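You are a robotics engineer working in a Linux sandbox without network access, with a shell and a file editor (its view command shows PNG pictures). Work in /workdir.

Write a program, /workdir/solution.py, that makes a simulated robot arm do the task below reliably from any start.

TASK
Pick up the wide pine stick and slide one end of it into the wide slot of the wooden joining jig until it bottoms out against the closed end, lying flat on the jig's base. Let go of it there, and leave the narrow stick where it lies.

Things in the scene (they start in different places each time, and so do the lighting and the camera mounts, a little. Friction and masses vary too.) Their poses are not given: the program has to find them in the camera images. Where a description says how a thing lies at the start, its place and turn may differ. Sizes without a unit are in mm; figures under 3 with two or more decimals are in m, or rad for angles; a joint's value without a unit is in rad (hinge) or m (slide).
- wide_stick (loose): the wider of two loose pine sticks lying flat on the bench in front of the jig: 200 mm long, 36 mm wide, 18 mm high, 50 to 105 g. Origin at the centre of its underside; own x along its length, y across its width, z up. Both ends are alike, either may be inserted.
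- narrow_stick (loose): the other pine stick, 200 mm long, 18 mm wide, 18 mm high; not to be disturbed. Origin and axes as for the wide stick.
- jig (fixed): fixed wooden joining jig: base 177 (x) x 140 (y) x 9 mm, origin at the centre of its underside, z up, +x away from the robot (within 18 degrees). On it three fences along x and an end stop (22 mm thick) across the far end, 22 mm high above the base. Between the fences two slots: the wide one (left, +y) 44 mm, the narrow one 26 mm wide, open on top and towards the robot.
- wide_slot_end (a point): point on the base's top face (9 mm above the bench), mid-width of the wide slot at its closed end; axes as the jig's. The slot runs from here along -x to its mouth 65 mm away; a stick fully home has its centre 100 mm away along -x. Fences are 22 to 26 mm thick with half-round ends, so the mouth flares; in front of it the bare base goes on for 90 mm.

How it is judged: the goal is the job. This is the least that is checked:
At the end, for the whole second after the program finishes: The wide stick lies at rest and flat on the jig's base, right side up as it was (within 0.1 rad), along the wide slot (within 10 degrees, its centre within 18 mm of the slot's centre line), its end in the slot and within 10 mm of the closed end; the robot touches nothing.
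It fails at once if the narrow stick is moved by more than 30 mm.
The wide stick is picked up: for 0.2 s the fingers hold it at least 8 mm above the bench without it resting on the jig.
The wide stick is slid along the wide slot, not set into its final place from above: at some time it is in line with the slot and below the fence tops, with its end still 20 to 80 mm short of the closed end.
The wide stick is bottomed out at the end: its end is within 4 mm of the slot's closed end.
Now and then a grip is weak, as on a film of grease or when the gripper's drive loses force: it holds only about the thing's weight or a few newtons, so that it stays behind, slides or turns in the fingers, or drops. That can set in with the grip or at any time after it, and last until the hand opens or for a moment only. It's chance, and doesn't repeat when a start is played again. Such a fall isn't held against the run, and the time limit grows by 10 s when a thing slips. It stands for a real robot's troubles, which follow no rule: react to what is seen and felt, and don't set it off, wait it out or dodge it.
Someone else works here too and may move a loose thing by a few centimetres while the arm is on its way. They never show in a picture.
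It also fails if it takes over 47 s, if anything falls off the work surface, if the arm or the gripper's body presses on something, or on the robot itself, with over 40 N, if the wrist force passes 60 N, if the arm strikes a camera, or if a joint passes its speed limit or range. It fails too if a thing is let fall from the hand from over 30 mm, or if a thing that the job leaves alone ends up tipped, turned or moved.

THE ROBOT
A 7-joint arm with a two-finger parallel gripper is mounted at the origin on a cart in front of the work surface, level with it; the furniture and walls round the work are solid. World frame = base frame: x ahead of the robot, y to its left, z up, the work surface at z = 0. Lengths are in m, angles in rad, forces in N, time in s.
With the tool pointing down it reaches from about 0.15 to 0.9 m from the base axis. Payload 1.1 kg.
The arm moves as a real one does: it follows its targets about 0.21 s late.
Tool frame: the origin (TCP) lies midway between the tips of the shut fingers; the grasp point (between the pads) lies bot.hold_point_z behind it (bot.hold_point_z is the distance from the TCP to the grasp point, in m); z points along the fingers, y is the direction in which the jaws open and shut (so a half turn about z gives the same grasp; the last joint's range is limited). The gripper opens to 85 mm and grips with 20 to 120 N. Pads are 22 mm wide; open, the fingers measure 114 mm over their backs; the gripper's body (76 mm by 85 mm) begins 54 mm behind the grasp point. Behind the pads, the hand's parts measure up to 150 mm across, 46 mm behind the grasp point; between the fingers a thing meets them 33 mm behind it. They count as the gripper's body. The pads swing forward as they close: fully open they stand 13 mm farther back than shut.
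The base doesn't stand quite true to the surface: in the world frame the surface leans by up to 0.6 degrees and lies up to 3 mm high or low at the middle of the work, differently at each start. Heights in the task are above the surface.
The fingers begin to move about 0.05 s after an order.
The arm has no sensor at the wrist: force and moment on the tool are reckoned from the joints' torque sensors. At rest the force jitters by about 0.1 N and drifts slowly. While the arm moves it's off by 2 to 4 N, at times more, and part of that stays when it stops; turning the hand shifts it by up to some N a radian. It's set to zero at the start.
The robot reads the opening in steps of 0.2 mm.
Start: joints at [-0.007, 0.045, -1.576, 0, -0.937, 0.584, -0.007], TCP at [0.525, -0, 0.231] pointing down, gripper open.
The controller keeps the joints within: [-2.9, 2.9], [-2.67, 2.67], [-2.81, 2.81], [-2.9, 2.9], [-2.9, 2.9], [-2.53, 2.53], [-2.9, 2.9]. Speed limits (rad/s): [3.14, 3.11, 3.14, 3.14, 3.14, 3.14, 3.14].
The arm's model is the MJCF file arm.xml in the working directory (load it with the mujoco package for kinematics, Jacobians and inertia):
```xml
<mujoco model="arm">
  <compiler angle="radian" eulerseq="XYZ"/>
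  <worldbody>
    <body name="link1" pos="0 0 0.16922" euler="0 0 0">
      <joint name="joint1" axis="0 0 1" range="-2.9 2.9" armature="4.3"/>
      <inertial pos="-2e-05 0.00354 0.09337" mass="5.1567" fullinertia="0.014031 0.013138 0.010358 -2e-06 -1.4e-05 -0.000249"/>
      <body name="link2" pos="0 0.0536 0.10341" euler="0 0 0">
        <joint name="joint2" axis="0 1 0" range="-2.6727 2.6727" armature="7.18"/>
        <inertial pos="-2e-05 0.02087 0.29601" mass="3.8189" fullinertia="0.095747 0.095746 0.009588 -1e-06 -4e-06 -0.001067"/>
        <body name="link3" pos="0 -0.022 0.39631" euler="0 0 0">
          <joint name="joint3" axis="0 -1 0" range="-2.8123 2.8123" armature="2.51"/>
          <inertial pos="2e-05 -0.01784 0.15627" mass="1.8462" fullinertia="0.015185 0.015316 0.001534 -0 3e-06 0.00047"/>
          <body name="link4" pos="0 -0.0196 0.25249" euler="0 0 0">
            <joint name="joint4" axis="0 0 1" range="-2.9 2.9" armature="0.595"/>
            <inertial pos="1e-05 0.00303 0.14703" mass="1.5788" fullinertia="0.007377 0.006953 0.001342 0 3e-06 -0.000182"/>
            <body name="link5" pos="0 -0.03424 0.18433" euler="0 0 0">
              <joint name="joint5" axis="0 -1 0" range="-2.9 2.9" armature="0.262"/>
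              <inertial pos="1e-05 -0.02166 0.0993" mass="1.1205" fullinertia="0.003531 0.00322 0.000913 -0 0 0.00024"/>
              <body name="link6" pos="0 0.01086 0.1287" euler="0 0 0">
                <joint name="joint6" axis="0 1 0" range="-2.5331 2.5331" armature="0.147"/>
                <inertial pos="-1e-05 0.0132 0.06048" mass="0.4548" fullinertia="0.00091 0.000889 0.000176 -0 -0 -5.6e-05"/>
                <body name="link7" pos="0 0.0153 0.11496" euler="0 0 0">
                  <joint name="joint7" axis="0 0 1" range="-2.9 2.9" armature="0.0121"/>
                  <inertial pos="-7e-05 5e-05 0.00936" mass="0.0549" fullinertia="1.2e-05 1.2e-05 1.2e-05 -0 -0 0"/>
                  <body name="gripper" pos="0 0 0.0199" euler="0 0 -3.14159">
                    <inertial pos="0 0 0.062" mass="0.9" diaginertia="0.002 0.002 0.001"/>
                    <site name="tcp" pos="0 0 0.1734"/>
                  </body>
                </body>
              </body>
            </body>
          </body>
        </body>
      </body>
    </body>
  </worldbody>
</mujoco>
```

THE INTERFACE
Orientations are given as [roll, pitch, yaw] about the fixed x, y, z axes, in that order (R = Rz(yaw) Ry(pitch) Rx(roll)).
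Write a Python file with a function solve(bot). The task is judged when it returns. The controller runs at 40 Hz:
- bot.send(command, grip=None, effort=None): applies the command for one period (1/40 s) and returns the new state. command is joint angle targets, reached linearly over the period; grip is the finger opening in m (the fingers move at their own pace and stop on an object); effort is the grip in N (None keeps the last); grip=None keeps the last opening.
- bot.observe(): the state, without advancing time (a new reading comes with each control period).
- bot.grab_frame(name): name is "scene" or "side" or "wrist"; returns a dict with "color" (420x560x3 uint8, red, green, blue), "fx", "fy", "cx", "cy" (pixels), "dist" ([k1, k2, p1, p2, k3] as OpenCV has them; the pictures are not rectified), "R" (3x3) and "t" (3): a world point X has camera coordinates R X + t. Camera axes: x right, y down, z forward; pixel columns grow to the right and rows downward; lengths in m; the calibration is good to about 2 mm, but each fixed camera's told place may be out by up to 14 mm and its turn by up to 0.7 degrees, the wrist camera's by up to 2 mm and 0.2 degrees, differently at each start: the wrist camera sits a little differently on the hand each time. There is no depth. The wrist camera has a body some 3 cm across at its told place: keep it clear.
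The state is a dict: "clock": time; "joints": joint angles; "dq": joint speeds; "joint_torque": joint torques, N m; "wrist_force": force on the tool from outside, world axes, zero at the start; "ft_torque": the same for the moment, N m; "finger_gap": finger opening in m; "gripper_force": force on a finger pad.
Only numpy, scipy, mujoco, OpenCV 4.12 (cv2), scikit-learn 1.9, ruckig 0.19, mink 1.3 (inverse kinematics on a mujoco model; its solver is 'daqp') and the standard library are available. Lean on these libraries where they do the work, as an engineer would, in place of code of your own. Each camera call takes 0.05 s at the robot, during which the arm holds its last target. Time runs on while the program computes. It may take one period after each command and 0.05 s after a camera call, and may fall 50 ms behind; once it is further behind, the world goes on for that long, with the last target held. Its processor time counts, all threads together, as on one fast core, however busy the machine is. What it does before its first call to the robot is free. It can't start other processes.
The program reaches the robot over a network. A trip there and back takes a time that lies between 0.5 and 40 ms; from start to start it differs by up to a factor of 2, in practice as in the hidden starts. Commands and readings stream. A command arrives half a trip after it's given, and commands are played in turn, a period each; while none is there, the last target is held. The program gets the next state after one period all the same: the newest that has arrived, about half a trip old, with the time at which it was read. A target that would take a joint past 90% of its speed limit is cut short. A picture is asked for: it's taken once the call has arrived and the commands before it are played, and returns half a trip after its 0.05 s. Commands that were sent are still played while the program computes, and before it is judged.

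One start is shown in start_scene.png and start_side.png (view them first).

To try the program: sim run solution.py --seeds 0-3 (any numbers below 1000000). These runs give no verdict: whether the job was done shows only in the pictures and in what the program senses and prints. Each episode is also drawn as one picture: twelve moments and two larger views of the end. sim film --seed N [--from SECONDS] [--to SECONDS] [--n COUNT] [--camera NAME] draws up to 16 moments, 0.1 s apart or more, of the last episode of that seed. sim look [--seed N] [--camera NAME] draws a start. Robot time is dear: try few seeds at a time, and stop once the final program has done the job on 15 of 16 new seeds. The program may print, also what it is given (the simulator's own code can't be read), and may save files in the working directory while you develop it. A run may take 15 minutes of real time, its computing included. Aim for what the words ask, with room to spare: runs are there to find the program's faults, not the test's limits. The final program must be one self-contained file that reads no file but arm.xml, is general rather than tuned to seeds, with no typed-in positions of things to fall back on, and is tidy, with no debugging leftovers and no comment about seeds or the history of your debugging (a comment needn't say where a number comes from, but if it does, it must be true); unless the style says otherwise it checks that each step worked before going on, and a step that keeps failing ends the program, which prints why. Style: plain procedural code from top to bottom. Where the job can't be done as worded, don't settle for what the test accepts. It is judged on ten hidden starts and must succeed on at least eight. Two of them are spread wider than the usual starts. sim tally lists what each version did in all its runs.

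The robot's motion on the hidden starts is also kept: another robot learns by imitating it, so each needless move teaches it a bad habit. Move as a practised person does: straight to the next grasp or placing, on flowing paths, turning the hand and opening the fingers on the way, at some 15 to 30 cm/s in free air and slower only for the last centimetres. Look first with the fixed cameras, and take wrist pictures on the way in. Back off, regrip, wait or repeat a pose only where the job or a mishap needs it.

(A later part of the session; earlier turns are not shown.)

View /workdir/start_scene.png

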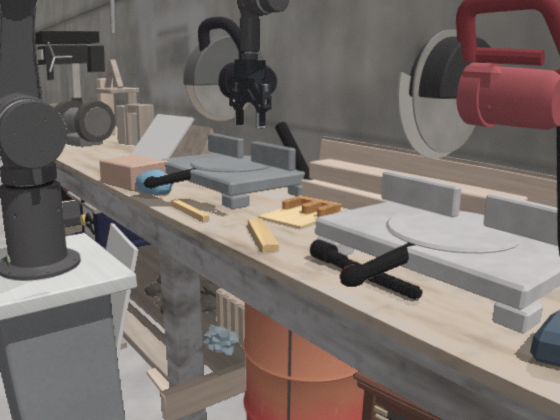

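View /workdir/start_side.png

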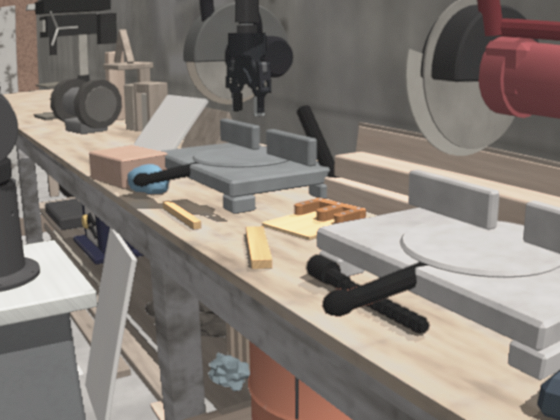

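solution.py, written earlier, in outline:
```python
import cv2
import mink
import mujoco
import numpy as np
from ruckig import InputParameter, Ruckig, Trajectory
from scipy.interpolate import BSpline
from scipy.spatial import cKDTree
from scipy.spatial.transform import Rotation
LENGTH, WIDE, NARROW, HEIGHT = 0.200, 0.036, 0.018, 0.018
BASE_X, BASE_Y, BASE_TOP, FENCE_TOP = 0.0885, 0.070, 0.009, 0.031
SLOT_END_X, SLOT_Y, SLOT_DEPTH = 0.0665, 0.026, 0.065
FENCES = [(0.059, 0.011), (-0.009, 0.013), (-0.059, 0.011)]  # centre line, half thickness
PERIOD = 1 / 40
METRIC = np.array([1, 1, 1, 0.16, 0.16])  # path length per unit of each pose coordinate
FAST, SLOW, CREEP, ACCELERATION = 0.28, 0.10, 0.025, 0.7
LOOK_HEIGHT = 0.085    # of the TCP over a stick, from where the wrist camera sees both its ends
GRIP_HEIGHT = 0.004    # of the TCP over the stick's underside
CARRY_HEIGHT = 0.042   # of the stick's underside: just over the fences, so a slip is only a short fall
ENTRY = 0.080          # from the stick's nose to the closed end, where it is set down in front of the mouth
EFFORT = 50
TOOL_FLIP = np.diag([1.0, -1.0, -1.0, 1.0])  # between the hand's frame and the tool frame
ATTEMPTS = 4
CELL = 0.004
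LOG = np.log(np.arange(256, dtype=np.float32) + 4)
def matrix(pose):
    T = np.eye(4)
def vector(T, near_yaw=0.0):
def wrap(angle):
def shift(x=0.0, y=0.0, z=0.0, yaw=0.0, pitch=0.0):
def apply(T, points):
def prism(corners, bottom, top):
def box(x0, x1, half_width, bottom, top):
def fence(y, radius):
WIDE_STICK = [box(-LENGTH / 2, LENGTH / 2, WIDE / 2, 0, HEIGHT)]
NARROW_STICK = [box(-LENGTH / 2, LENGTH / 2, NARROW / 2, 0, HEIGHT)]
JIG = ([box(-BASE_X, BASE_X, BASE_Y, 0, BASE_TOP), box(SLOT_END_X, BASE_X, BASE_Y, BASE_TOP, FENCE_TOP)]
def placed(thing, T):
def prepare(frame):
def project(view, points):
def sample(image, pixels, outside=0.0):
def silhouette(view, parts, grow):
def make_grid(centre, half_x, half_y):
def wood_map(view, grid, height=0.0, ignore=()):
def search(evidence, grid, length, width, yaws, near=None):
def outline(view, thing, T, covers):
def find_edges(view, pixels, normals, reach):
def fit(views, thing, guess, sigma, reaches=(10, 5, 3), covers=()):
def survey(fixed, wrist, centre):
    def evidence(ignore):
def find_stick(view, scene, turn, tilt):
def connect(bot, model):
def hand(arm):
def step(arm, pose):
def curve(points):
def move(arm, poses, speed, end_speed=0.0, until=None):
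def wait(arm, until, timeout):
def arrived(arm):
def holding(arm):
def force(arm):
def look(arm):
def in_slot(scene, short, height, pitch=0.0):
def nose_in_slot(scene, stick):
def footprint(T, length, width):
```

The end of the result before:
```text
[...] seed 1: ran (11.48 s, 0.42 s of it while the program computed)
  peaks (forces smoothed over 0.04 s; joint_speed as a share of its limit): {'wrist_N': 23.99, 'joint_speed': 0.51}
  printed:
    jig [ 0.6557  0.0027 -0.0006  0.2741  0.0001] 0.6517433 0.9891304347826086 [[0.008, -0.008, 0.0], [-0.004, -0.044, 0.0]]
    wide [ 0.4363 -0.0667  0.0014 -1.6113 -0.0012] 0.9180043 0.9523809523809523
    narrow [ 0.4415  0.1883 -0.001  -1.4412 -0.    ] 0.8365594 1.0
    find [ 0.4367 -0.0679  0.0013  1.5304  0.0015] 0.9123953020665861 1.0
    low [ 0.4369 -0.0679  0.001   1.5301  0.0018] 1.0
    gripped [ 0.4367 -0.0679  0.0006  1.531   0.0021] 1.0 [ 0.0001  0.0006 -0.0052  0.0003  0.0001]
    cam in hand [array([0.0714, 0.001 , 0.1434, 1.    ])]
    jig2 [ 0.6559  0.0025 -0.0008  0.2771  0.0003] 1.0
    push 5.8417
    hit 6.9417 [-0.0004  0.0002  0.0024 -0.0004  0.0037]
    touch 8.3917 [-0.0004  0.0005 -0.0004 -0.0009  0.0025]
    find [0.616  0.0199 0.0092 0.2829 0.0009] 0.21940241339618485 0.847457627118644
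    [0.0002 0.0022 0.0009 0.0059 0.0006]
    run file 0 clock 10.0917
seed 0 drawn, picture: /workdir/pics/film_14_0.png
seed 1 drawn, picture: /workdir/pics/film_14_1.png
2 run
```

View /workdir/pics/film_14_0.png

```bash
cd /workdir; python -c "import matplotlib" ; cat > an.py <<'E'
import sys,pickle
from solution import *
np.set_printoptions(suppress=True, linewidth=200)
m=mujoco.MjModel.from_xml_path('arm.xml'); c=mink.Configuration(m)
def fk(q):
    c.update(np.array(q)); return vector(c.get_transform_frame_to_world("tcp","site").as_matrix()@TOOL_FLIP)
if __name__=='__main__':
  log,fr=pickle.load(open(f'runs/r{sys.argv[1]}.pkl','rb'))
  a,b,n=(float(x) for x in sys.argv[2:5])
  for q,g,s in log[::int(n)]:
    if a<=s['clock']<=b: print(f"{s['clock']:.3f}",(fk(q)*1000).round(1),(fk(s['joints'])*1000).round(1),s['wrist_force'].round(1),round(s['finger_gap']*1000,1),round(s['gripper_force'],1))
  ims=[f['color'] for n,f,_,_ in fr if n=='wrist']; print([(round(a['clock'],3),round(b['clock'],3),list(f)[-1]) for n,f,a,b in fr])
  while len(ims)%3: ims.append(0*ims[0])
  cv2.imwrite('pics/o.png',np.vstack([np.hstack(ims[i:i+3]) for i in range(0,len(ims),3)])[:,:,::-1])
E
python an.py 1 0 20 2
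```

View /workdir/pics/o.png

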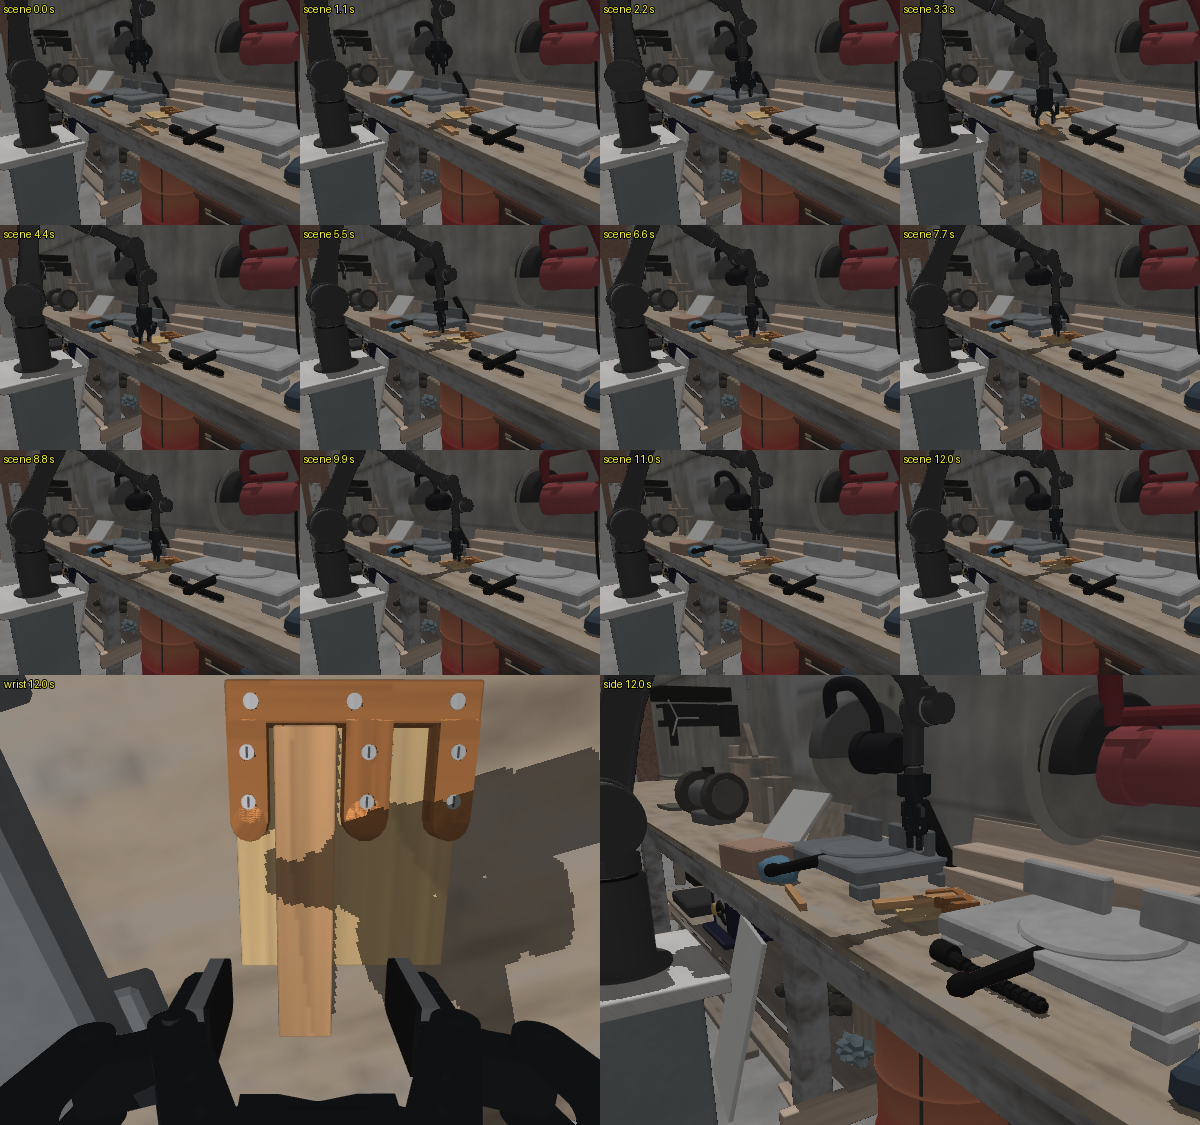

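```text
0.658 [524.6   0.  230.6  -0.1   1.5] [524.9   0.  231.    0.    0.7] [-0.7 -1.3 -0.4] 85.4 0.0
0.708 [524.4  -0.3 230.4  -2.8   1.5] [524.9   0.  231.   -0.    0.7] [-0.7 -1.3 -0.4] 85.4 0.0
0.758 [523.9  -1.2 229.9 -12.8   1.4] [524.9   0.  231.   -0.    0.7] [-0.6 -1.2 -0.5] 80.9 0.0
0.808 [523.   -3.1 229.  -31.4   1.4] [524.9   0.  231.    0.    0.7] [-0.6 -1.3 -0.4] 74.3 0.0
0.858 [521.6  -5.7 227.5 -58.9   1.4] [524.9   0.  231.   -1.4   0.7] [-0.3 -1.7 -0.4] 67.6 0.0
0.908 [519.8  -9.3 225.6 -95.1   1.4] [524.9  -0.1 231.   -6.3   0.7] [-0.4 -1.  -0.5] 66.0 0.0
0.958 [ 517.6  -13.7  223.3 -140.     1.3] [524.9  -0.8 231.  -16.4   0.7] [ 0.2 -0.2 -0.5] 66.0 0.0
1.008 [ 514.9  -18.9  220.4 -193.6    1.3] [524.7  -2.3 230.3 -33.1   0.1] [ 1.   1.3 -0.6] 66.0 0.0
1.058 [ 511.7  -25.   217.  -255.9    1.3] [523.7  -4.6 229.  -57.    0.1] [0.5 1.8 0.1] 66.0 0.0
1.108 [ 508.3  -31.7  213.3 -324.     1.2] [522.1  -7.7 227.2 -88.5   0.4] [ 0.7  2.  -1.6] 66.0 0.0
1.158 [ 504.8  -38.5  209.4 -393.6    1.1] [ 520.1  -11.6  225.  -128.     0.6] [0.6 1.1 0.9] 66.0 0.0
1.208 [ 501.4  -45.3  205.4 -463.     1.1] [ 517.7  -16.3  222.5 -175.4    0.7] [ 2.1  1.8 -0.1] 66.0 0.0
1.258 [ 497.9  -52.1  201.4 -532.4    1. ] [ 514.9  -21.7  219.5 -229.7    0.9] [1.8 0.9 1.7] 66.0 0.0
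1.308 [ 494.4  -58.9  197.3 -601.6    1. ] [ 511.7  -27.7  216.2 -289.     1.3] [-0.1  2.1  0.1] 66.0 0.0
1.358 [ 490.9  -65.6  193.1 -670.7    0.9] [ 508.3  -34.   212.7 -352.     1.8] [ 1.   1.8 -0.1] 66.0 0.0
1.408 [ 487.5  -72.4  188.9 -739.6    0.9] [ 504.7  -40.5  208.9 -417.3    2.4] [ 2.   2.7 -0.4] 66.0 0.0
1.458 [ 484.   -79.1  184.5 -808.4    0.8] [ 501.3  -47.1  205.  -484.     2.6] [ 3.5 -0.3 -0.2] 66.0 0.0
1.508 [ 480.6  -85.8  180.  -877.     0.8] [ 497.9  -53.8  201.1 -551.6    2.4] [ 3.   0.8 -0.2] 66.0 0.0
1.558 [ 477.2  -92.5  175.4 -945.4    0.7] [ 494.5  -60.5  197.  -619.8    2.3] [ 1.4  0.6 -0.3] 66.0 0.0
1.608 [  473.8   -99.2   170.7 -1013.6     0.7] [ 491.1  -67.3  192.8 -688.1    2.2] [ 3.6 -0.  -1.3] 66.0 0.0
1.658 [  470.4  -105.8   165.8 -1081.4     0.6] [ 487.7  -74.   188.5 -756.6    2. ] [ 3.2  1.5 -1.8] 66.0 0.0
1.708 [  467.   -112.5   160.8 -1149.      0.5] [ 484.3  -80.8  184.1 -825.     1.9] [ 2.9 -1.2 -0.1] 66.0 0.0
1.758 [  463.6  -119.    155.6 -1216.2     0.5] [ 480.9  -87.5  179.6 -893.4    1.7] [ 3.6  0.1 -2. ] 66.0 0.0
1.808 [  460.2  -125.6   150.1 -1282.9     0.4] [ 477.5  -94.2  175.  -961.5    1.6] [ 4.1 -2.3  0.1] 66.0 0.0
1.858 [  456.9  -132.    144.4 -1349.1     0.4] [  474.1  -100.8   170.2 -1029.5     1.4] [ 4.  -1.6  0.2] 66.0 0.0
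1.908 [  453.6  -138.4   138.4 -1414.5     0.3] [  470.7  -107.5   165.2 -1097.1     1.3] [ 4.2 -2.4 -0.8] 66.0 0.0
1.958 [  450.4  -144.8   132.  -1479.      0.3] [  467.4  -114.1   160.2 -1164.4     1.1] [ 4.1 -1.4 -0.4] 66.0 0.0
2.008 [  447.2  -151.    125.2 -1542.3     0.2] [  464.1  -120.7   155.1 -1231.3     0.6] [ 2.3 -2.4 -0.4] 66.0 0.0
2.058 [  444.2  -157.    117.8 -1603.8     0.2] [  461.   -127.2   150.2 -1297.6    -0.2] [ 3.3 -3.7 -1.1] 66.0 0.0
2.108 [  441.3  -162.6   109.8 -1661.      0.1] [  458.   -133.7   145.2 -1363.2    -1.1] [ 4.1 -2.4 -1.3] 66.0 0.0
2.158 [  438.9  -167.3   101.7 -1709.2     0.1] [  455.1  -140.2   139.7 -1427.8    -1.8] [ 4.6 -3.  -0.5] 66.0 0.0
2.208 [  437.   -170.9    93.8 -1745.8     0.1] [  452.2  -146.5   133.5 -1491.     -2. ] [ 0.8 -2.6  0.5] 66.0 0.0
2.258 [  435.8  -173.3    86.3 -1770.2     0.1] [  449.3  -152.5   126.5 -1551.2    -1.9] [ 2.5 -4.5  0.7] 66.0 0.0
2.308 [  435.2  -174.5    79.5 -1783.1     0. ] [  446.5  -158.    119.1 -1606.5    -1.7] [ 5.1 -4.7  1.2] 66.0 0.0
2.358 [  435.   -174.9    73.4 -1787.      0. ] [  444.   -162.9   111.4 -1654.7    -1.4] [ 2.7 -5.7 -1.5] 66.0 0.0
2.492 [  435.   -174.8    67.4 -1788.6     0.1] [  439.1  -171.2    91.8 -1739.8    -0.7] [ 3.4 -7.4 -2.3] 66.0 0.0
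2.542 [  435.3  -173.9    60.6 -1789.4     0.3] [  437.9  -172.6    86.1 -1756.5    -0.5] [ 2.5 -6.   0.4] 66.0 0.0
2.592 [  435.9  -172.4    53.5 -1789.1     0.6] [  437.3  -173.6    81.6 -1767.7    -0.4] [ 3.7 -5.5  0.4] 66.0 0.0
2.642 [  436.1  -171.7    46.3 -1788.9     0.7] [  437.3  -174.2    77.  -1775.2    -0.6] [ 4.7 -6.6  1.2] 66.0 0.0
2.692 [  436.2  -171.5    39.6 -1788.9     0.7] [  437.5  -174.3    71.8 -1780.3    -0.7] [ 2.1 -7.   0.5] 66.0 0.0
2.742 [  436.2  -171.4    34.4 -1788.8     0.8] [  437.3  -174.3    65.7 -1784.1    -0.7] [ 2.3 -6.5  0.3] 66.0 0.0
2.792 [  436.2  -171.3    30.5 -1788.8     0.8] [  436.9  -174.1    58.9 -1786.9    -0.5] [ 2.9 -6.   1.2] 66.0 0.0
2.917 [  436.2  -171.3    27.  -1788.8     0.8] [  435.7  -173.     42.3 -1789.7     0.2] [ 4.1 -5.7 -0. ] 66.0 0.0
2.967 [  436.2  -171.3    22.9 -1788.8     0.8] [  435.3  -172.6    37.3 -1789.8     0.4] [ 3.9 -5.7  0.6] 66.0 0.0
3.017 [  436.2  -171.4    17.9 -1788.9     0.9] [  435.2  -172.2    33.7 -1789.7     0.5] [ 3.  -6.4 -0.8] 66.0 0.0
3.067 [  436.2  -171.4    12.9 -1788.9     1. ] [  435.5  -172.1    30.9 -1789.4     0.3] [ 5.8 -6.  -0.4] 66.0 0.0
3.117 [  436.2  -171.5     9.  -1789.      1. ] [  436.2  -172.2    28.1 -1789.2     0.1] [ 4.2 -6.2 -0.3] 66.0 0.0
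3.167 [  436.2  -171.5     6.9 -1789.      1.1] [  436.7  -172.2    24.7 -1789.     -0.1] [ 4.1 -7.  -0.3] 66.0 0.0
3.217 [  436.2  -171.5     6.3 -1789.      1.1] [  436.7  -172.2    20.7 -1788.9    -0.2] [ 3.2 -6.9  1.5] 66.0 0.0
3.267 [  436.2  -171.5     6.3 -1789.      1.1] [  436.4  -172.1    16.6 -1788.8    -0.1] [ 3.1 -6.6  2. ] 66.0 0.0
3.317 [  436.2  -171.5     6.3 -1789.      1.1] [  436.   -171.9    12.9 -1788.8     0.2] [ 2.2 -6.4  0.6] 66.0 0.0
3.367 [  436.2  -171.5     6.3 -1789.      1.1] [  435.6  -171.7    10.2 -1788.8     0.3] [ 1.8 -8.1  0.3] 66.0 0.0
3.417 [  436.2  -171.5     6.3 -1789.      1.1] [  435.5  -171.6     8.5 -1789.      0.6] [ 1.7 -6.8  0.1] 66.0 0.0
3.467 [  436.2  -171.5     6.3 -1789.      1.1] [  435.7  -171.5     7.6 -1789.2     0.8] [ 0.7 -5.7  1. ] 61.3 0.0
3.517 [  436.2  -171.5     6.3 -1789.      1.1] [  435.9  -171.5     7.1 -1789.3     0.9] [ 0.6 -5.6  0.9] 54.2 0.0
3.567 [  436.2  -171.5     6.3 -1789.      1.1] [  436.2  -171.6     7.  -1789.3     0.8] [ 0.5 -5.6  0.9] 46.6 0.0
3.617 [  436.2  -171.5     6.3 -1789.      1.1] [  436.3  -171.7     6.9 -1789.3     0.8] [ 0.6 -5.8  0.2] 39.0 0.0
3.667 [  436.2  -171.5     6.3 -1789.      1.1] [  436.8  -171.9     7.1 -1789.3     0.6] [-0.8 -5.1 27.3] 34.6 53.8
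3.800 [  436.2  -171.5     6.4 -1789.      1.1] [  436.8  -171.9     7.1 -1789.3     0.6] [-1.5 -5.2 22.7] 34.6 53.1
3.850 [  436.2  -171.5     7.6 -1788.9     1. ] [  436.8  -171.9     7.1 -1789.3     0.6] [-1.6 -5.2 22.7] 34.6 53.1
3.900 [  436.3  -171.4    10.5 -1788.1     0.9] [  436.8  -171.9     7.1 -1789.3     0.6] [-1.5 -5.3 22.7] 34.6 53.1
3.950 [  436.6  -171.     15.1 -1784.7     0.7] [  436.8  -171.8     7.1 -1789.3     0.6] [-1.5 -5.2 22.7] 34.6 53.1
4.000 [  437.4  -169.9    21.2 -1775.6     0.4] [  436.8  -171.9     7.1 -1789.3     0.6] [-1.6 -5.1 22.7] 34.6 53.1
4.050 [  439.   -167.4    28.1 -1756.2     0. ] [  436.8  -171.8     7.2 -1789.2     0.5] [ 0.5 -6.8  2.7] 34.6 50.8
4.100 [  441.6  -163.2    35.  -1723.4    -0.3] [  436.7  -171.4     7.9 -1787.5     0.6] [ 2.3 -6.4 -1.6] 34.6 50.4
4.150 [  445.2  -157.2    40.7 -1677.1    -0.6] [  435.   -169.9    10.  -1781.9     1.4] [ 2.7 -5.5 -2.6] 34.6 50.4
4.200 [  449.6  -149.7    45.  -1619.8    -0.8] [  434.3  -167.9    14.3 -1770.6     2.2] [ 2.  -6.2 -3. ] 34.6 50.4
4.250 [  454.4  -141.6    47.7 -1557.3    -1. ] [  436.1  -165.6    20.5 -1751.2     2.2] [ 4.  -7.8 -2.2] 34.6 50.4
4.300 [  459.2  -133.3    49.1 -1493.6    -1. ] [  439.8  -162.4    27.2 -1722.5     1.6] [ 3.2 -7.3 -4.7] 34.6 50.4
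4.350 [  464.1  -125.     49.6 -1429.7    -1.1] [  444.   -157.8    33.2 -1684.2     1. ] [ 1.4 -9.  -4.5] 34.6 50.4
4.400 [  468.9  -116.6    49.7 -1365.6    -1.1] [  448.2  -151.9    38.  -1637.9     0.6] [ 1.7 -7.4 -2.8] 34.6 50.4
4.450 [  473.8  -108.3    49.7 -1301.6    -1.1] [  452.6  -145.1    41.5 -1585.6     0.4] [ 3.2 -7.8 -2.2] 34.6 50.4
4.500 [  478.6   -99.9    49.7 -1237.5    -1.1] [  457.1  -137.6    44.3 -1529.      0. ] [ 2.3 -7.8 -1.5] 34.6 50.4
4.550 [  483.4   -91.6    49.7 -1173.4    -1.1] [  462.   -129.9    46.8 -1469.7    -0.8] [ 2.5 -5.6 -2. ] 34.6 50.4
4.600 [  488.3   -83.3    49.7 -1109.3    -1.1] [  467.   -121.9    48.7 -1408.6    -1.7] [ 2.4 -5.7 -0.9] 34.6 50.4
4.650 [  493.1   -74.9    49.7 -1045.2    -1.1] [  471.6  -113.7    49.7 -1346.4    -2. ] [ 2.5 -6.3 -2.1] 34.6 50.4
4.700 [ 497.9  -66.6   49.7 -981.1   -1.1] [  475.8  -105.4    50.2 -1283.4    -1.7] [ 2.6 -4.9  0.3] 34.6 50.4
4.750 [ 502.8  -58.2   49.7 -917.    -1.1] [  479.9   -96.9    50.3 -1220.     -1.2] [ 2.8 -6.3 -2.4] 34.6 50.4
4.800 [ 507.6  -49.9   49.7 -852.9   -1.1] [  484.2   -88.5    50.3 -1156.3    -0.6] [ 1.4 -4.  -1.8] 34.6 50.4
4.850 [ 512.4  -41.5   49.7 -788.8   -1.1] [  488.9   -80.2    50.4 -1092.5    -0.5] [ 2.3 -5.6 -2. ] 34.6 50.4
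4.900 [ 517.2  -33.2   49.7 -724.6   -1.1] [  493.7   -71.9    50.4 -1028.5    -0.7] [ 1.9 -4.  -1.8] 34.6 50.4
4.950 [ 522.   -24.9   49.7 -660.5   -1.1] [ 498.5  -63.6   50.4 -964.5   -0.8] [ 2.2 -4.  -2.6] 34.6 50.4
5.000 [ 526.9  -16.5   49.7 -596.4   -1.1] [ 503.3  -55.3   50.5 -900.4   -0.9] [ 1.  -3.7 -2.4] 34.6 50.4
5.050 [ 531.6   -8.3   49.7 -533.    -1.1] [ 508.   -47.    50.5 -836.3   -1. ] [ 2.4 -3.4 -1.5] 34.6 50.4
5.100 [ 536.    -0.6   49.7 -474.2   -1.1] [ 512.8  -38.7   50.5 -772.2   -1.1] [-0.2 -2.7 -1.4] 34.6 50.4
5.150 [ 539.9    6.    49.7 -423.1   -1.1] [ 517.6  -30.4   50.5 -708.2   -1.2] [-1.  -3.2 -0.6] 34.6 50.4
5.200 [ 543.1   11.6   49.7 -380.1   -1.1] [ 522.4  -22.2   50.6 -644.9   -1.3] [ 1.1 -2.3 -2. ] 34.6 50.4
5.250 [ 545.7   16.2   49.7 -345.1   -1.1] [ 527.   -14.2   50.6 -583.9   -1.5] [ 0.3 -4.1 -2. ] 34.6 50.4
5.300 [ 547.7   19.7   49.7 -318.2   -1.1] [ 531.4   -6.6   50.6 -526.6   -1.7] [ 2.6 -0.2 -3. ] 34.6 50.4
5.350 [ 549.2   22.2   49.7 -299.1   -1.1] [ 535.3    0.3   50.5 -474.6   -1.8] [ 0.4 -1.2  0.1] 34.6 50.4
5.400 [ 550.3   24.    49.7 -284.6   -1.1] [ 538.7    6.4   50.5 -428.8   -1.9] [ 0.8 -1.9 -2.6] 34.6 50.5
5.533 [ 551.4   25.9   49.1 -270.1   -1.1] [ 545.3   18.1   50.4 -340.6   -2. ] [ 0.6 -2.  -2.1] 34.6 50.5
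5.583 [ 552.9   27.3   46.1 -258.2   -1. ] [ 546.7   20.7   50.4 -321.    -2. ] [-0.6 -1.2 -1.8] 34.6 50.5
5.633 [ 553.9   27.1   41.3 -257.5   -1. ] [ 547.8   22.5   50.4 -305.7   -1.7] [-1.2 -0.5 -1.8] 34.6 50.5
5.683 [ 554.4   26.1   36.4 -263.    -1. ] [ 549.    23.9   50.  -292.4   -1.8] [-0.7 -2.6 -1.5] 34.6 50.5
5.733 [ 555.1   24.8   31.8 -270.1   -1. ] [ 550.5   25.2   48.9 -281.5   -2.2] [ 0.9 -1.9  0.9] 34.6 50.5
5.783 [ 557.    23.2   27.5 -276.4   -1. ] [ 551.5   25.9   46.6 -274.2   -1.2] [0.1 0.  0.1] 34.6 50.5
5.833 [ 560.3   21.6   24.1 -281.1   -1. ] [ 551.8   26.1   43.1 -271.     1.2] [ 0.   1.2 -0.7] 34.6 50.4
5.883 [ 564.5   19.9   22.  -283.7   -1. ] [ 552.6   26.1   39.  -270.2    1.8] [ 1.2 -0.5  0.4] 34.6 50.4
5.933 [ 569.2   18.4   20.9 -284.5   -1. ] [ 553.8   26.1   34.6 -270.4    2.1] [ 0.4 -0.4 -0.6] 34.6 50.4
5.983 [ 574.    17.    20.5 -284.5   -1. ] [ 555.5   25.4   30.5 -271.8    2.8] [-0.7  1.6  0.6] 34.6 50.4
6.033 [ 578.8   15.6   20.1 -284.5   -1. ] [ 558.1   24.2   27.1 -274.1    3.2] [-0.7  1.9 -1.2] 34.6 50.4
6.083 [ 583.7   14.2   19.9 -284.5   -1. ] [ 561.8   22.6   24.5 -277.1    2.8] [-1.3  2.5 -3. ] 34.6 50.4
6.133 [ 588.5   12.8   19.7 -284.5   -1. ] [ 566.5   21.    22.8 -280.3    0.8] [-1.7 -0.3 -2.5] 34.6 50.4
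6.183 [ 593.4   11.4   19.6 -284.5   -1. ] [ 572.    19.3   21.7 -282.6   -2.2] [ 0.2  0.5 -1.4] 34.6 50.4
6.233 [ 598.2   10.    19.5 -284.5   -1. ] [ 577.    17.7   21.1 -283.6   -3.3] [-0.6 -1.1 -2. ] 34.6 50.4
6.283 [ 603.1    8.6   19.4 -284.5   -1. ] [ 581.6   16.1   20.7 -284.3   -2.8] [-0.9  1.  -2.3] 34.6 50.4
6.333 [ 607.5    7.3   19.4 -284.5   -1. ] [ 586.2   14.4   20.3 -284.6   -2.6] [-0.2  1.6 -1.4] 34.6 50.4
6.383 [ 610.6    6.4   19.4 -284.5   -1. ] [ 590.9   12.8   20.1 -284.7   -2.5] [-0.2  0.2 -0.3] 34.6 50.4
6.433 [ 612.4    5.8   19.4 -284.5   -1. ] [ 595.6   11.2   19.9 -284.8   -2.4] [-0.8  0.4 -0.9] 34.6 50.4
6.483 [ 613.6    5.5   19.4 -284.5   -1. ] [ 600.2    9.8   19.8 -284.9   -2.3] [-0.9  0.5 -0.3] 34.6 50.4
6.533 [ 614.8    5.1   19.4 -284.5   -1. ] [ 604.2    8.5   19.6 -285.    -2.4] [-0.7 -0.5 -1.7] 34.6 50.4
6.583 [ 616.     4.8   19.4 -284.5   -1. ] [ 607.5    7.5   19.5 -285.    -2.2] [-1.   1.4 -1.3] 34.6 50.4
6.633 [ 617.2    4.4   19.4 -284.5   -1. ] [ 609.9    6.7   19.4 -285.    -1.9] [-1.2  1.1 -0.9] 34.6 50.4
6.683 [ 618.4    4.1   19.4 -284.5   -1. ] [ 611.7    6.1   19.3 -284.9   -1.4] [-1.   2.  -1.5] 34.6 50.4
6.733 [ 619.6    3.8   19.4 -284.5   -1. ] [ 613.2    5.7   19.3 -284.8   -1.1] [-0.5  1.5 -2.1] 34.6 50.4
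6.783 [ 620.8    3.4   19.4 -284.5   -1. ] [ 614.6    5.3   19.4 -284.7   -1.1] [-2.4  1.2 -1.7] 34.6 50.4
6.833 [ 622.     3.1   19.4 -284.5   -1. ] [ 616.     4.9   19.4 -284.6   -1.1] [-2.   1.4 -2.8] 34.6 50.4
6.883 [ 623.2    2.7   19.4 -284.5   -1. ] [ 617.3    4.5   19.5 -284.5   -1.1] [-1.4  2.3 -2. ] 34.6 50.4
6.933 [ 624.4    2.4   19.4 -284.5   -1. ] [ 618.6    4.2   19.5 -284.5   -1.1] [-1.5  1.9 -1. ] 34.6 50.4
6.983 [ 625.6    2.    19.4 -284.5   -1. ] [ 619.8    3.8   19.5 -284.5   -1.1] [-2.5  1.5 -1.5] 34.6 50.4
7.033 [ 626.8    1.7   19.4 -284.5   -1. ] [ 621.1    3.4   19.5 -284.5   -1.1] [-1.6  0.1 -2.8] 34.6 50.4
7.083 [ 627.9    1.3   19.4 -284.5   -1. ] [ 622.3    3.1   19.5 -284.5   -1.1] [-1.9  1.  -1.8] 34.6 50.4
7.133 [ 629.1    1.    19.4 -284.5   -1. ] [ 623.5    2.7   19.5 -284.5   -1. ] [-2.1  1.8 -0.8] 34.6 50.4
7.183 [ 630.3    0.6   19.4 -284.5   -1. ] [ 624.7    2.3   19.4 -284.5   -1. ] [-1.2  1.8 -1. ] 34.6 50.4
7.233 [ 631.5    0.3   19.4 -284.5   -1. ] [ 625.9    2.    19.4 -284.6   -1. ] [-0.3  2.2 -1.9] 34.6 50.4
7.283 [ 632.7   -0.1   19.4 -284.5   -1. ] [ 627.1    1.6   19.4 -284.6   -1. ] [ 0.2  1.3 -1.9] 34.6 50.4
7.333 [ 633.9   -0.4   19.4 -284.5   -1. ] [ 628.3    1.3   19.4 -284.6   -0.9] [-0.8 -0.1 -2.5] 34.6 50.4
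7.383 [ 635.1   -0.8   19.4 -284.5   -1. ] [ 629.5    0.9   19.4 -284.6   -0.9] [-0.2 -0.2 -1.9] 34.6 50.4
7.433 [ 636.3   -1.1   19.4 -284.5   -1. ] [ 630.7    0.6   19.4 -284.6   -0.9] [-0.  -0.9 -2.4] 34.6 50.4
7.483 [ 637.5   -1.5   19.4 -284.5   -1. ] [ 631.9    0.2   19.4 -284.5   -1. ] [ 0.8 -0.5 -2.4] 34.6 50.4
7.533 [ 638.    -1.6   19.4 -284.5   -1. ] [ 632.5   -0.1   19.3 -284.3    0.8] [-2.2  3.  -1. ] 34.6 50.5
7.583 [ 632.4   -0.3   19.1 -284.3    2.4] [ 632.4   -0.3   18.9 -284.3    3.9] [-5.   3.8 -0.5] 34.6 50.6
7.633 [ 632.4   -0.3   19.1 -284.3    2.4] [ 632.3   -0.5   18.5 -284.2    6.7] [-7.3  4.9  0. ] 34.6 50.6
7.683 [ 632.4   -0.3   19.1 -284.3    2.4] [ 632.3   -0.6   18.  -284.1    8.4] [-6.7  4.5  0.3] 34.6 50.6
7.733 [ 632.4   -0.3   19.1 -284.3    2.4] [ 632.3   -0.7   18.  -284.1    8.4] [-5.6  4.3 -0.1] 34.6 50.6
7.783 [ 632.4   -0.3   19.1 -284.3    2.4] [ 632.3   -0.7   18.  -284.     8.4] [-4.9  4.3 -0.5] 34.6 50.6
7.833 [ 632.4   -0.3   19.1 -284.3    2.4] [ 632.3   -0.7   18.  -284.     8.4] [-4.5  4.  -0.2] 34.6 50.6
7.883 [ 632.4   -0.3   19.1 -284.3    2.4] [ 632.3   -0.7   18.  -284.     8.4] [-3.8  3.7 -0.1] 34.6 50.6
7.933 [ 632.4   -0.3   19.1 -284.3    2.4] [ 632.3   -0.7   18.  -283.9    8.4] [-3.4  3.8 -0.4] 34.6 50.6
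7.983 [ 632.4   -0.3   19.1 -284.3    2.4] [ 632.3   -0.7   18.  -284.     8.4] [-3.5  3.7 -0.4] 34.6 50.6
8.033 [ 632.4   -0.3   19.1 -284.3    2.4] [ 632.3   -0.7   18.  -284.     8.5] [-3.1  3.4 -0.5] 34.6 50.6
8.083 [ 632.4   -0.3   19.1 -284.3    2.4] [ 632.3   -0.7   18.  -284.     8.4] [-2.8  3.6 -0.6] 34.6 50.6
8.133 [ 632.4   -0.3   19.1 -284.3    2.4] [ 632.3   -0.7   18.  -284.     8.5] [-2.8  3.6 -0.7] 34.6 50.6
8.183 [ 632.4   -0.3   19.1 -284.3    2.4] [ 632.3   -0.7   18.  -284.     8.4] [-2.9  3.5 -0.5] 34.6 50.6
8.233 [ 632.4   -0.3   19.  -284.3    2.4] [ 632.3   -0.7   18.  -284.     8.4] [-2.9  3.6 -0.4] 34.6 50.6
8.283 [ 632.4   -0.3   18.5 -284.3    2.4] [ 632.3   -0.7   18.  -284.     8.5] [-3.   3.5 -0.5] 34.6 50.6
8.333 [ 632.4   -0.3   18.  -284.3    2.4] [ 632.3   -0.7   18.  -284.     8.4] [-2.9  3.4 -0.5] 34.6 50.6
8.383 [ 632.4   -0.3   17.5 -284.3    2.4] [ 632.3   -0.7   18.  -284.     8.4] [-3.   3.6 -0.4] 34.6 50.6
8.433 [ 632.4   -0.3   17.  -284.3    2.4] [ 632.3   -0.7   18.  -284.     8.5] [-3.   3.4 -0.4] 34.6 50.6
8.483 [ 632.4   -0.3   16.5 -284.3    2.4] [ 632.3   -0.7   18.  -284.     8.4] [-2.9  3.5 -0.4] 34.6 50.6
8.533 [ 632.4   -0.3   16.  -284.3    2.4] [ 632.3   -0.7   18.  -284.     8.4] [-3.5  3.8 -0.4] 34.6 50.6
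8.583 [ 632.4   -0.3   15.5 -284.3    2.4] [ 632.3   -0.7   18.  -284.     8.4] [-3.9  3.9 -0.4] 34.6 50.6
8.633 [ 632.4   -0.3   15.  -284.3    2.4] [ 632.3   -0.7   17.9 -284.     8.2] [-4.   3.5 -0.4] 34.6 50.6
8.683 [ 632.4   -0.3   14.5 -284.3    2.4] [ 632.3   -0.7   17.8 -284.     7.9] [-4.3  3.7  0.2] 34.6 50.6
8.733 [ 632.4   -0.3   14.  -284.3    2.4] [ 632.3   -0.7   17.7 -284.     7.7] [-3.7  3.6  0.1] 34.6 50.6
8.783 [ 632.4   -0.3   13.5 -284.3    2.4] [ 632.3   -0.7   17.5 -284.     7.5] [-3.8  3.6  0.2] 34.6 50.6
8.833 [ 632.4   -0.3   13.  -284.3    2.4] [ 632.3   -0.7   17.4 -284.     7.3] [-3.9  3.5  0.2] 34.6 50.6
8.883 [ 632.4   -0.3   12.5 -284.3    2.4] [ 632.3   -0.7   17.  -284.     7.2] [-4.4  3.6  4.8] 34.6 51.2
8.933 [ 632.3   -0.7   17.  -284.     7.2] [ 632.3   -0.7   17.  -284.     7.2] [-5.8  3.3  8.8] 34.6 51.6
8.983 [ 632.3   -0.7   17.  -284.     7.2] [ 632.3   -0.7   17.  -284.     7.3] [-6.   3.2 10.5] 34.6 51.8
9.033 [ 632.3   -0.7   17.  -284.     7.2] [ 632.3   -0.7   17.  -283.9    7.3] [-6.2  3.1 11.8] 34.6 51.9
9.083 [ 632.3   -0.7   17.  -284.     7.2] [ 632.3   -0.7   17.  -283.6    7.3] [-6.6  4.7 11.7] 34.6 51.9
9.133 [ 632.3   -0.7   17.  -284.     7.2] [ 632.3   -0.7   17.  -283.3    7.3] [-6.4  5.8 11.5] 34.6 51.9
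9.183 [ 632.3   -0.7   17.  -284.     7.2] [ 632.3   -0.7   17.  -283.1    7.4] [-5.8  6.  11.3] 34.6 51.8
9.233 [ 632.3   -0.7   17.  -284.     7.2] [ 632.3   -0.7   17.  -282.8    7.5] [-5.2  5.8  8.6] 34.6 51.5
9.283 [ 632.3   -0.7   17.  -284.     7.2] [ 632.2   -0.8   17.  -282.5    7.6] [-4.6  5.6  7.7] 34.6 51.4
9.333 [ 632.3   -0.7   17.  -284.     7.2] [ 632.2   -0.8   17.  -282.3    7.7] [-4.2  5.7  6.8] 34.6 51.3
9.383 [ 632.3   -0.7   17.  -284.     7.2] [ 632.2   -0.9   17.  -282.2    7.7] [-3.7  5.8  5.9] 34.6 51.2
9.433 [ 632.3   -0.7   17.  -284.     7.2] [ 632.2   -0.9   17.  -282.1    7.8] [-3.9  5.4  5.6] 34.6 51.2
9.483 [ 632.3   -0.7   17.  -284.     7.2] [ 632.2   -0.9   17.  -282.1    7.8] [-3.6  5.4  5.3] 34.6 51.1
9.533 [ 632.3   -0.7   17.  -284.     7.2] [ 632.2   -0.9   17.  -282.     7.8] [-3.5  5.4  5. ] 34.6 51.1
9.583 [ 632.3   -0.7   17.  -284.     7.2] [ 632.2   -0.9   17.  -282.1    7.8] [-3.6  5.4  5.1] 34.6 51.1
9.633 [ 632.3   -0.7   17.  -284.     7.2] [ 632.2   -1.    17.  -281.9    7.8] [-2.3  3.6 -0.2] 36.1 3.8
9.683 [ 632.3   -0.7   17.  -284.     7.2] [ 632.4   -1.2   17.1 -282.3    7.4] [ 1.4  0.2 -0.2] 43.0 0.0
9.733 [ 632.3   -0.7   17.  -284.     7.2] [ 632.4   -1.5   17.1 -282.7    7.3] [ 1.4  0.1 -0.4] 50.4 0.0
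9.783 [ 632.3   -0.7   17.6 -284.     7.2] [ 632.4   -1.7   17.1 -283.     7.3] [ 1.1 -0.3 -0.3] 55.8 0.0
9.833 [ 632.3   -0.7   19.5 -284.     7.2] [ 632.4   -1.8   17.1 -283.1    7.3] [ 1.4 -0.1  0.1] 56.0 0.0
9.883 [ 632.3   -0.7   23.2 -284.     7.2] [ 632.6   -1.8   17.1 -283.2    6.8] [ 1.  -0.4 -0. ] 56.0 0.0
9.933 [ 632.3   -0.7   28.6 -284.     7.2] [ 632.7   -1.8   17.1 -283.2    6.6] [ 0.8 -0.4  0.5] 56.0 0.0
9.983 [ 632.3   -0.7   35.7 -284.     7.2] [ 632.4   -1.8   17.2 -283.2    7.2] [ 0.9 -1.1  0.2] 56.0 0.0
10.033 [ 632.3   -0.7   44.6 -284.     7.2] [ 632.1   -1.6   17.7 -283.4    8.2] [-0.2 -0.  -1.5] 56.0 0.0
10.083 [ 632.3   -0.7   55.2 -284.     7.2] [ 631.9   -1.4   19.8 -283.6    8.7] [ 1.   1.3 -1.9] 56.0 0.0
10.133 [ 632.3   -0.7   67.4 -284.     7.2] [ 631.4   -1.3   24.2 -283.8   10.4] [ 3.   1.2 -2.5] 56.0 0.0
10.183 [ 632.3   -0.7   80.3 -284.     7.2] [ 631.3   -1.2   30.8 -283.8   10.9] [ 0.8 -0.4 -3.3] 56.0 0.0
10.233 [ 632.3   -0.7   92.9 -284.     7.2] [ 631.6   -1.1   39.3 -283.9   10.3] [ 0.8 -0.8 -3.1] 56.0 0.0
10.283 [ 632.3   -0.7  104.4 -284.     7.2] [ 632.    -1.1   49.6 -283.9    9.3] [ 1. -1. -3.] 56.0 0.0
10.333 [ 632.3   -0.7  114.1 -284.     7.2] [ 632.5   -1.    61.  -283.9    8.1] [ 0.7  0.4 -2.4] 56.0 0.0
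10.383 [ 632.3   -0.7  122.1 -284.     7.2] [ 633.    -1.    73.2 -283.9    6.7] [-0.3  0.6 -3.2] 56.0 0.0
10.433 [ 632.3   -0.7  128.4 -284.     7.2] [ 633.5   -1.    85.3 -283.8    5.2] [ 1.  -0.2 -3.6] 56.0 0.0
10.483 [ 632.3   -0.7  132.9 -284.     7.2] [ 633.9   -1.    96.6 -283.8    4. ] [-0.   1.6 -1.6] 56.0 0.0
10.533 [ 632.3   -0.7  135.7 -284.     7.2] [ 634.1   -1.   106.8 -283.8    3.3] [-0.4 -0.9 -2. ] 56.0 0.0
10.583 [ 632.3   -0.7  136.9 -284.     7.2] [ 634.1   -1.   115.4 -283.8    3. ] [ 0.8  0.2 -1.1] 56.0 0.0
10.633 [ 632.3   -0.7  137.  -284.     7.2] [ 633.9   -0.9  122.3 -283.8    3.2] [ 1.6 -1.2 -1.4] 56.0 0.0
[(0.0, 0.067, 't'), (0.067, 0.142, 't'), (0.142, 0.225, 't'), (2.358, 2.442, 't'), (2.817, 2.892, 't'), (3.667, 3.75, 't'), (5.4, 5.483, 't'), (10.633, 10.708, 't')]
Traceback (most recent call last):
  File "<string>", line 1, in <module>
    import matplotlib
ModuleNotFoundError: No module named 'matplotlib'
```

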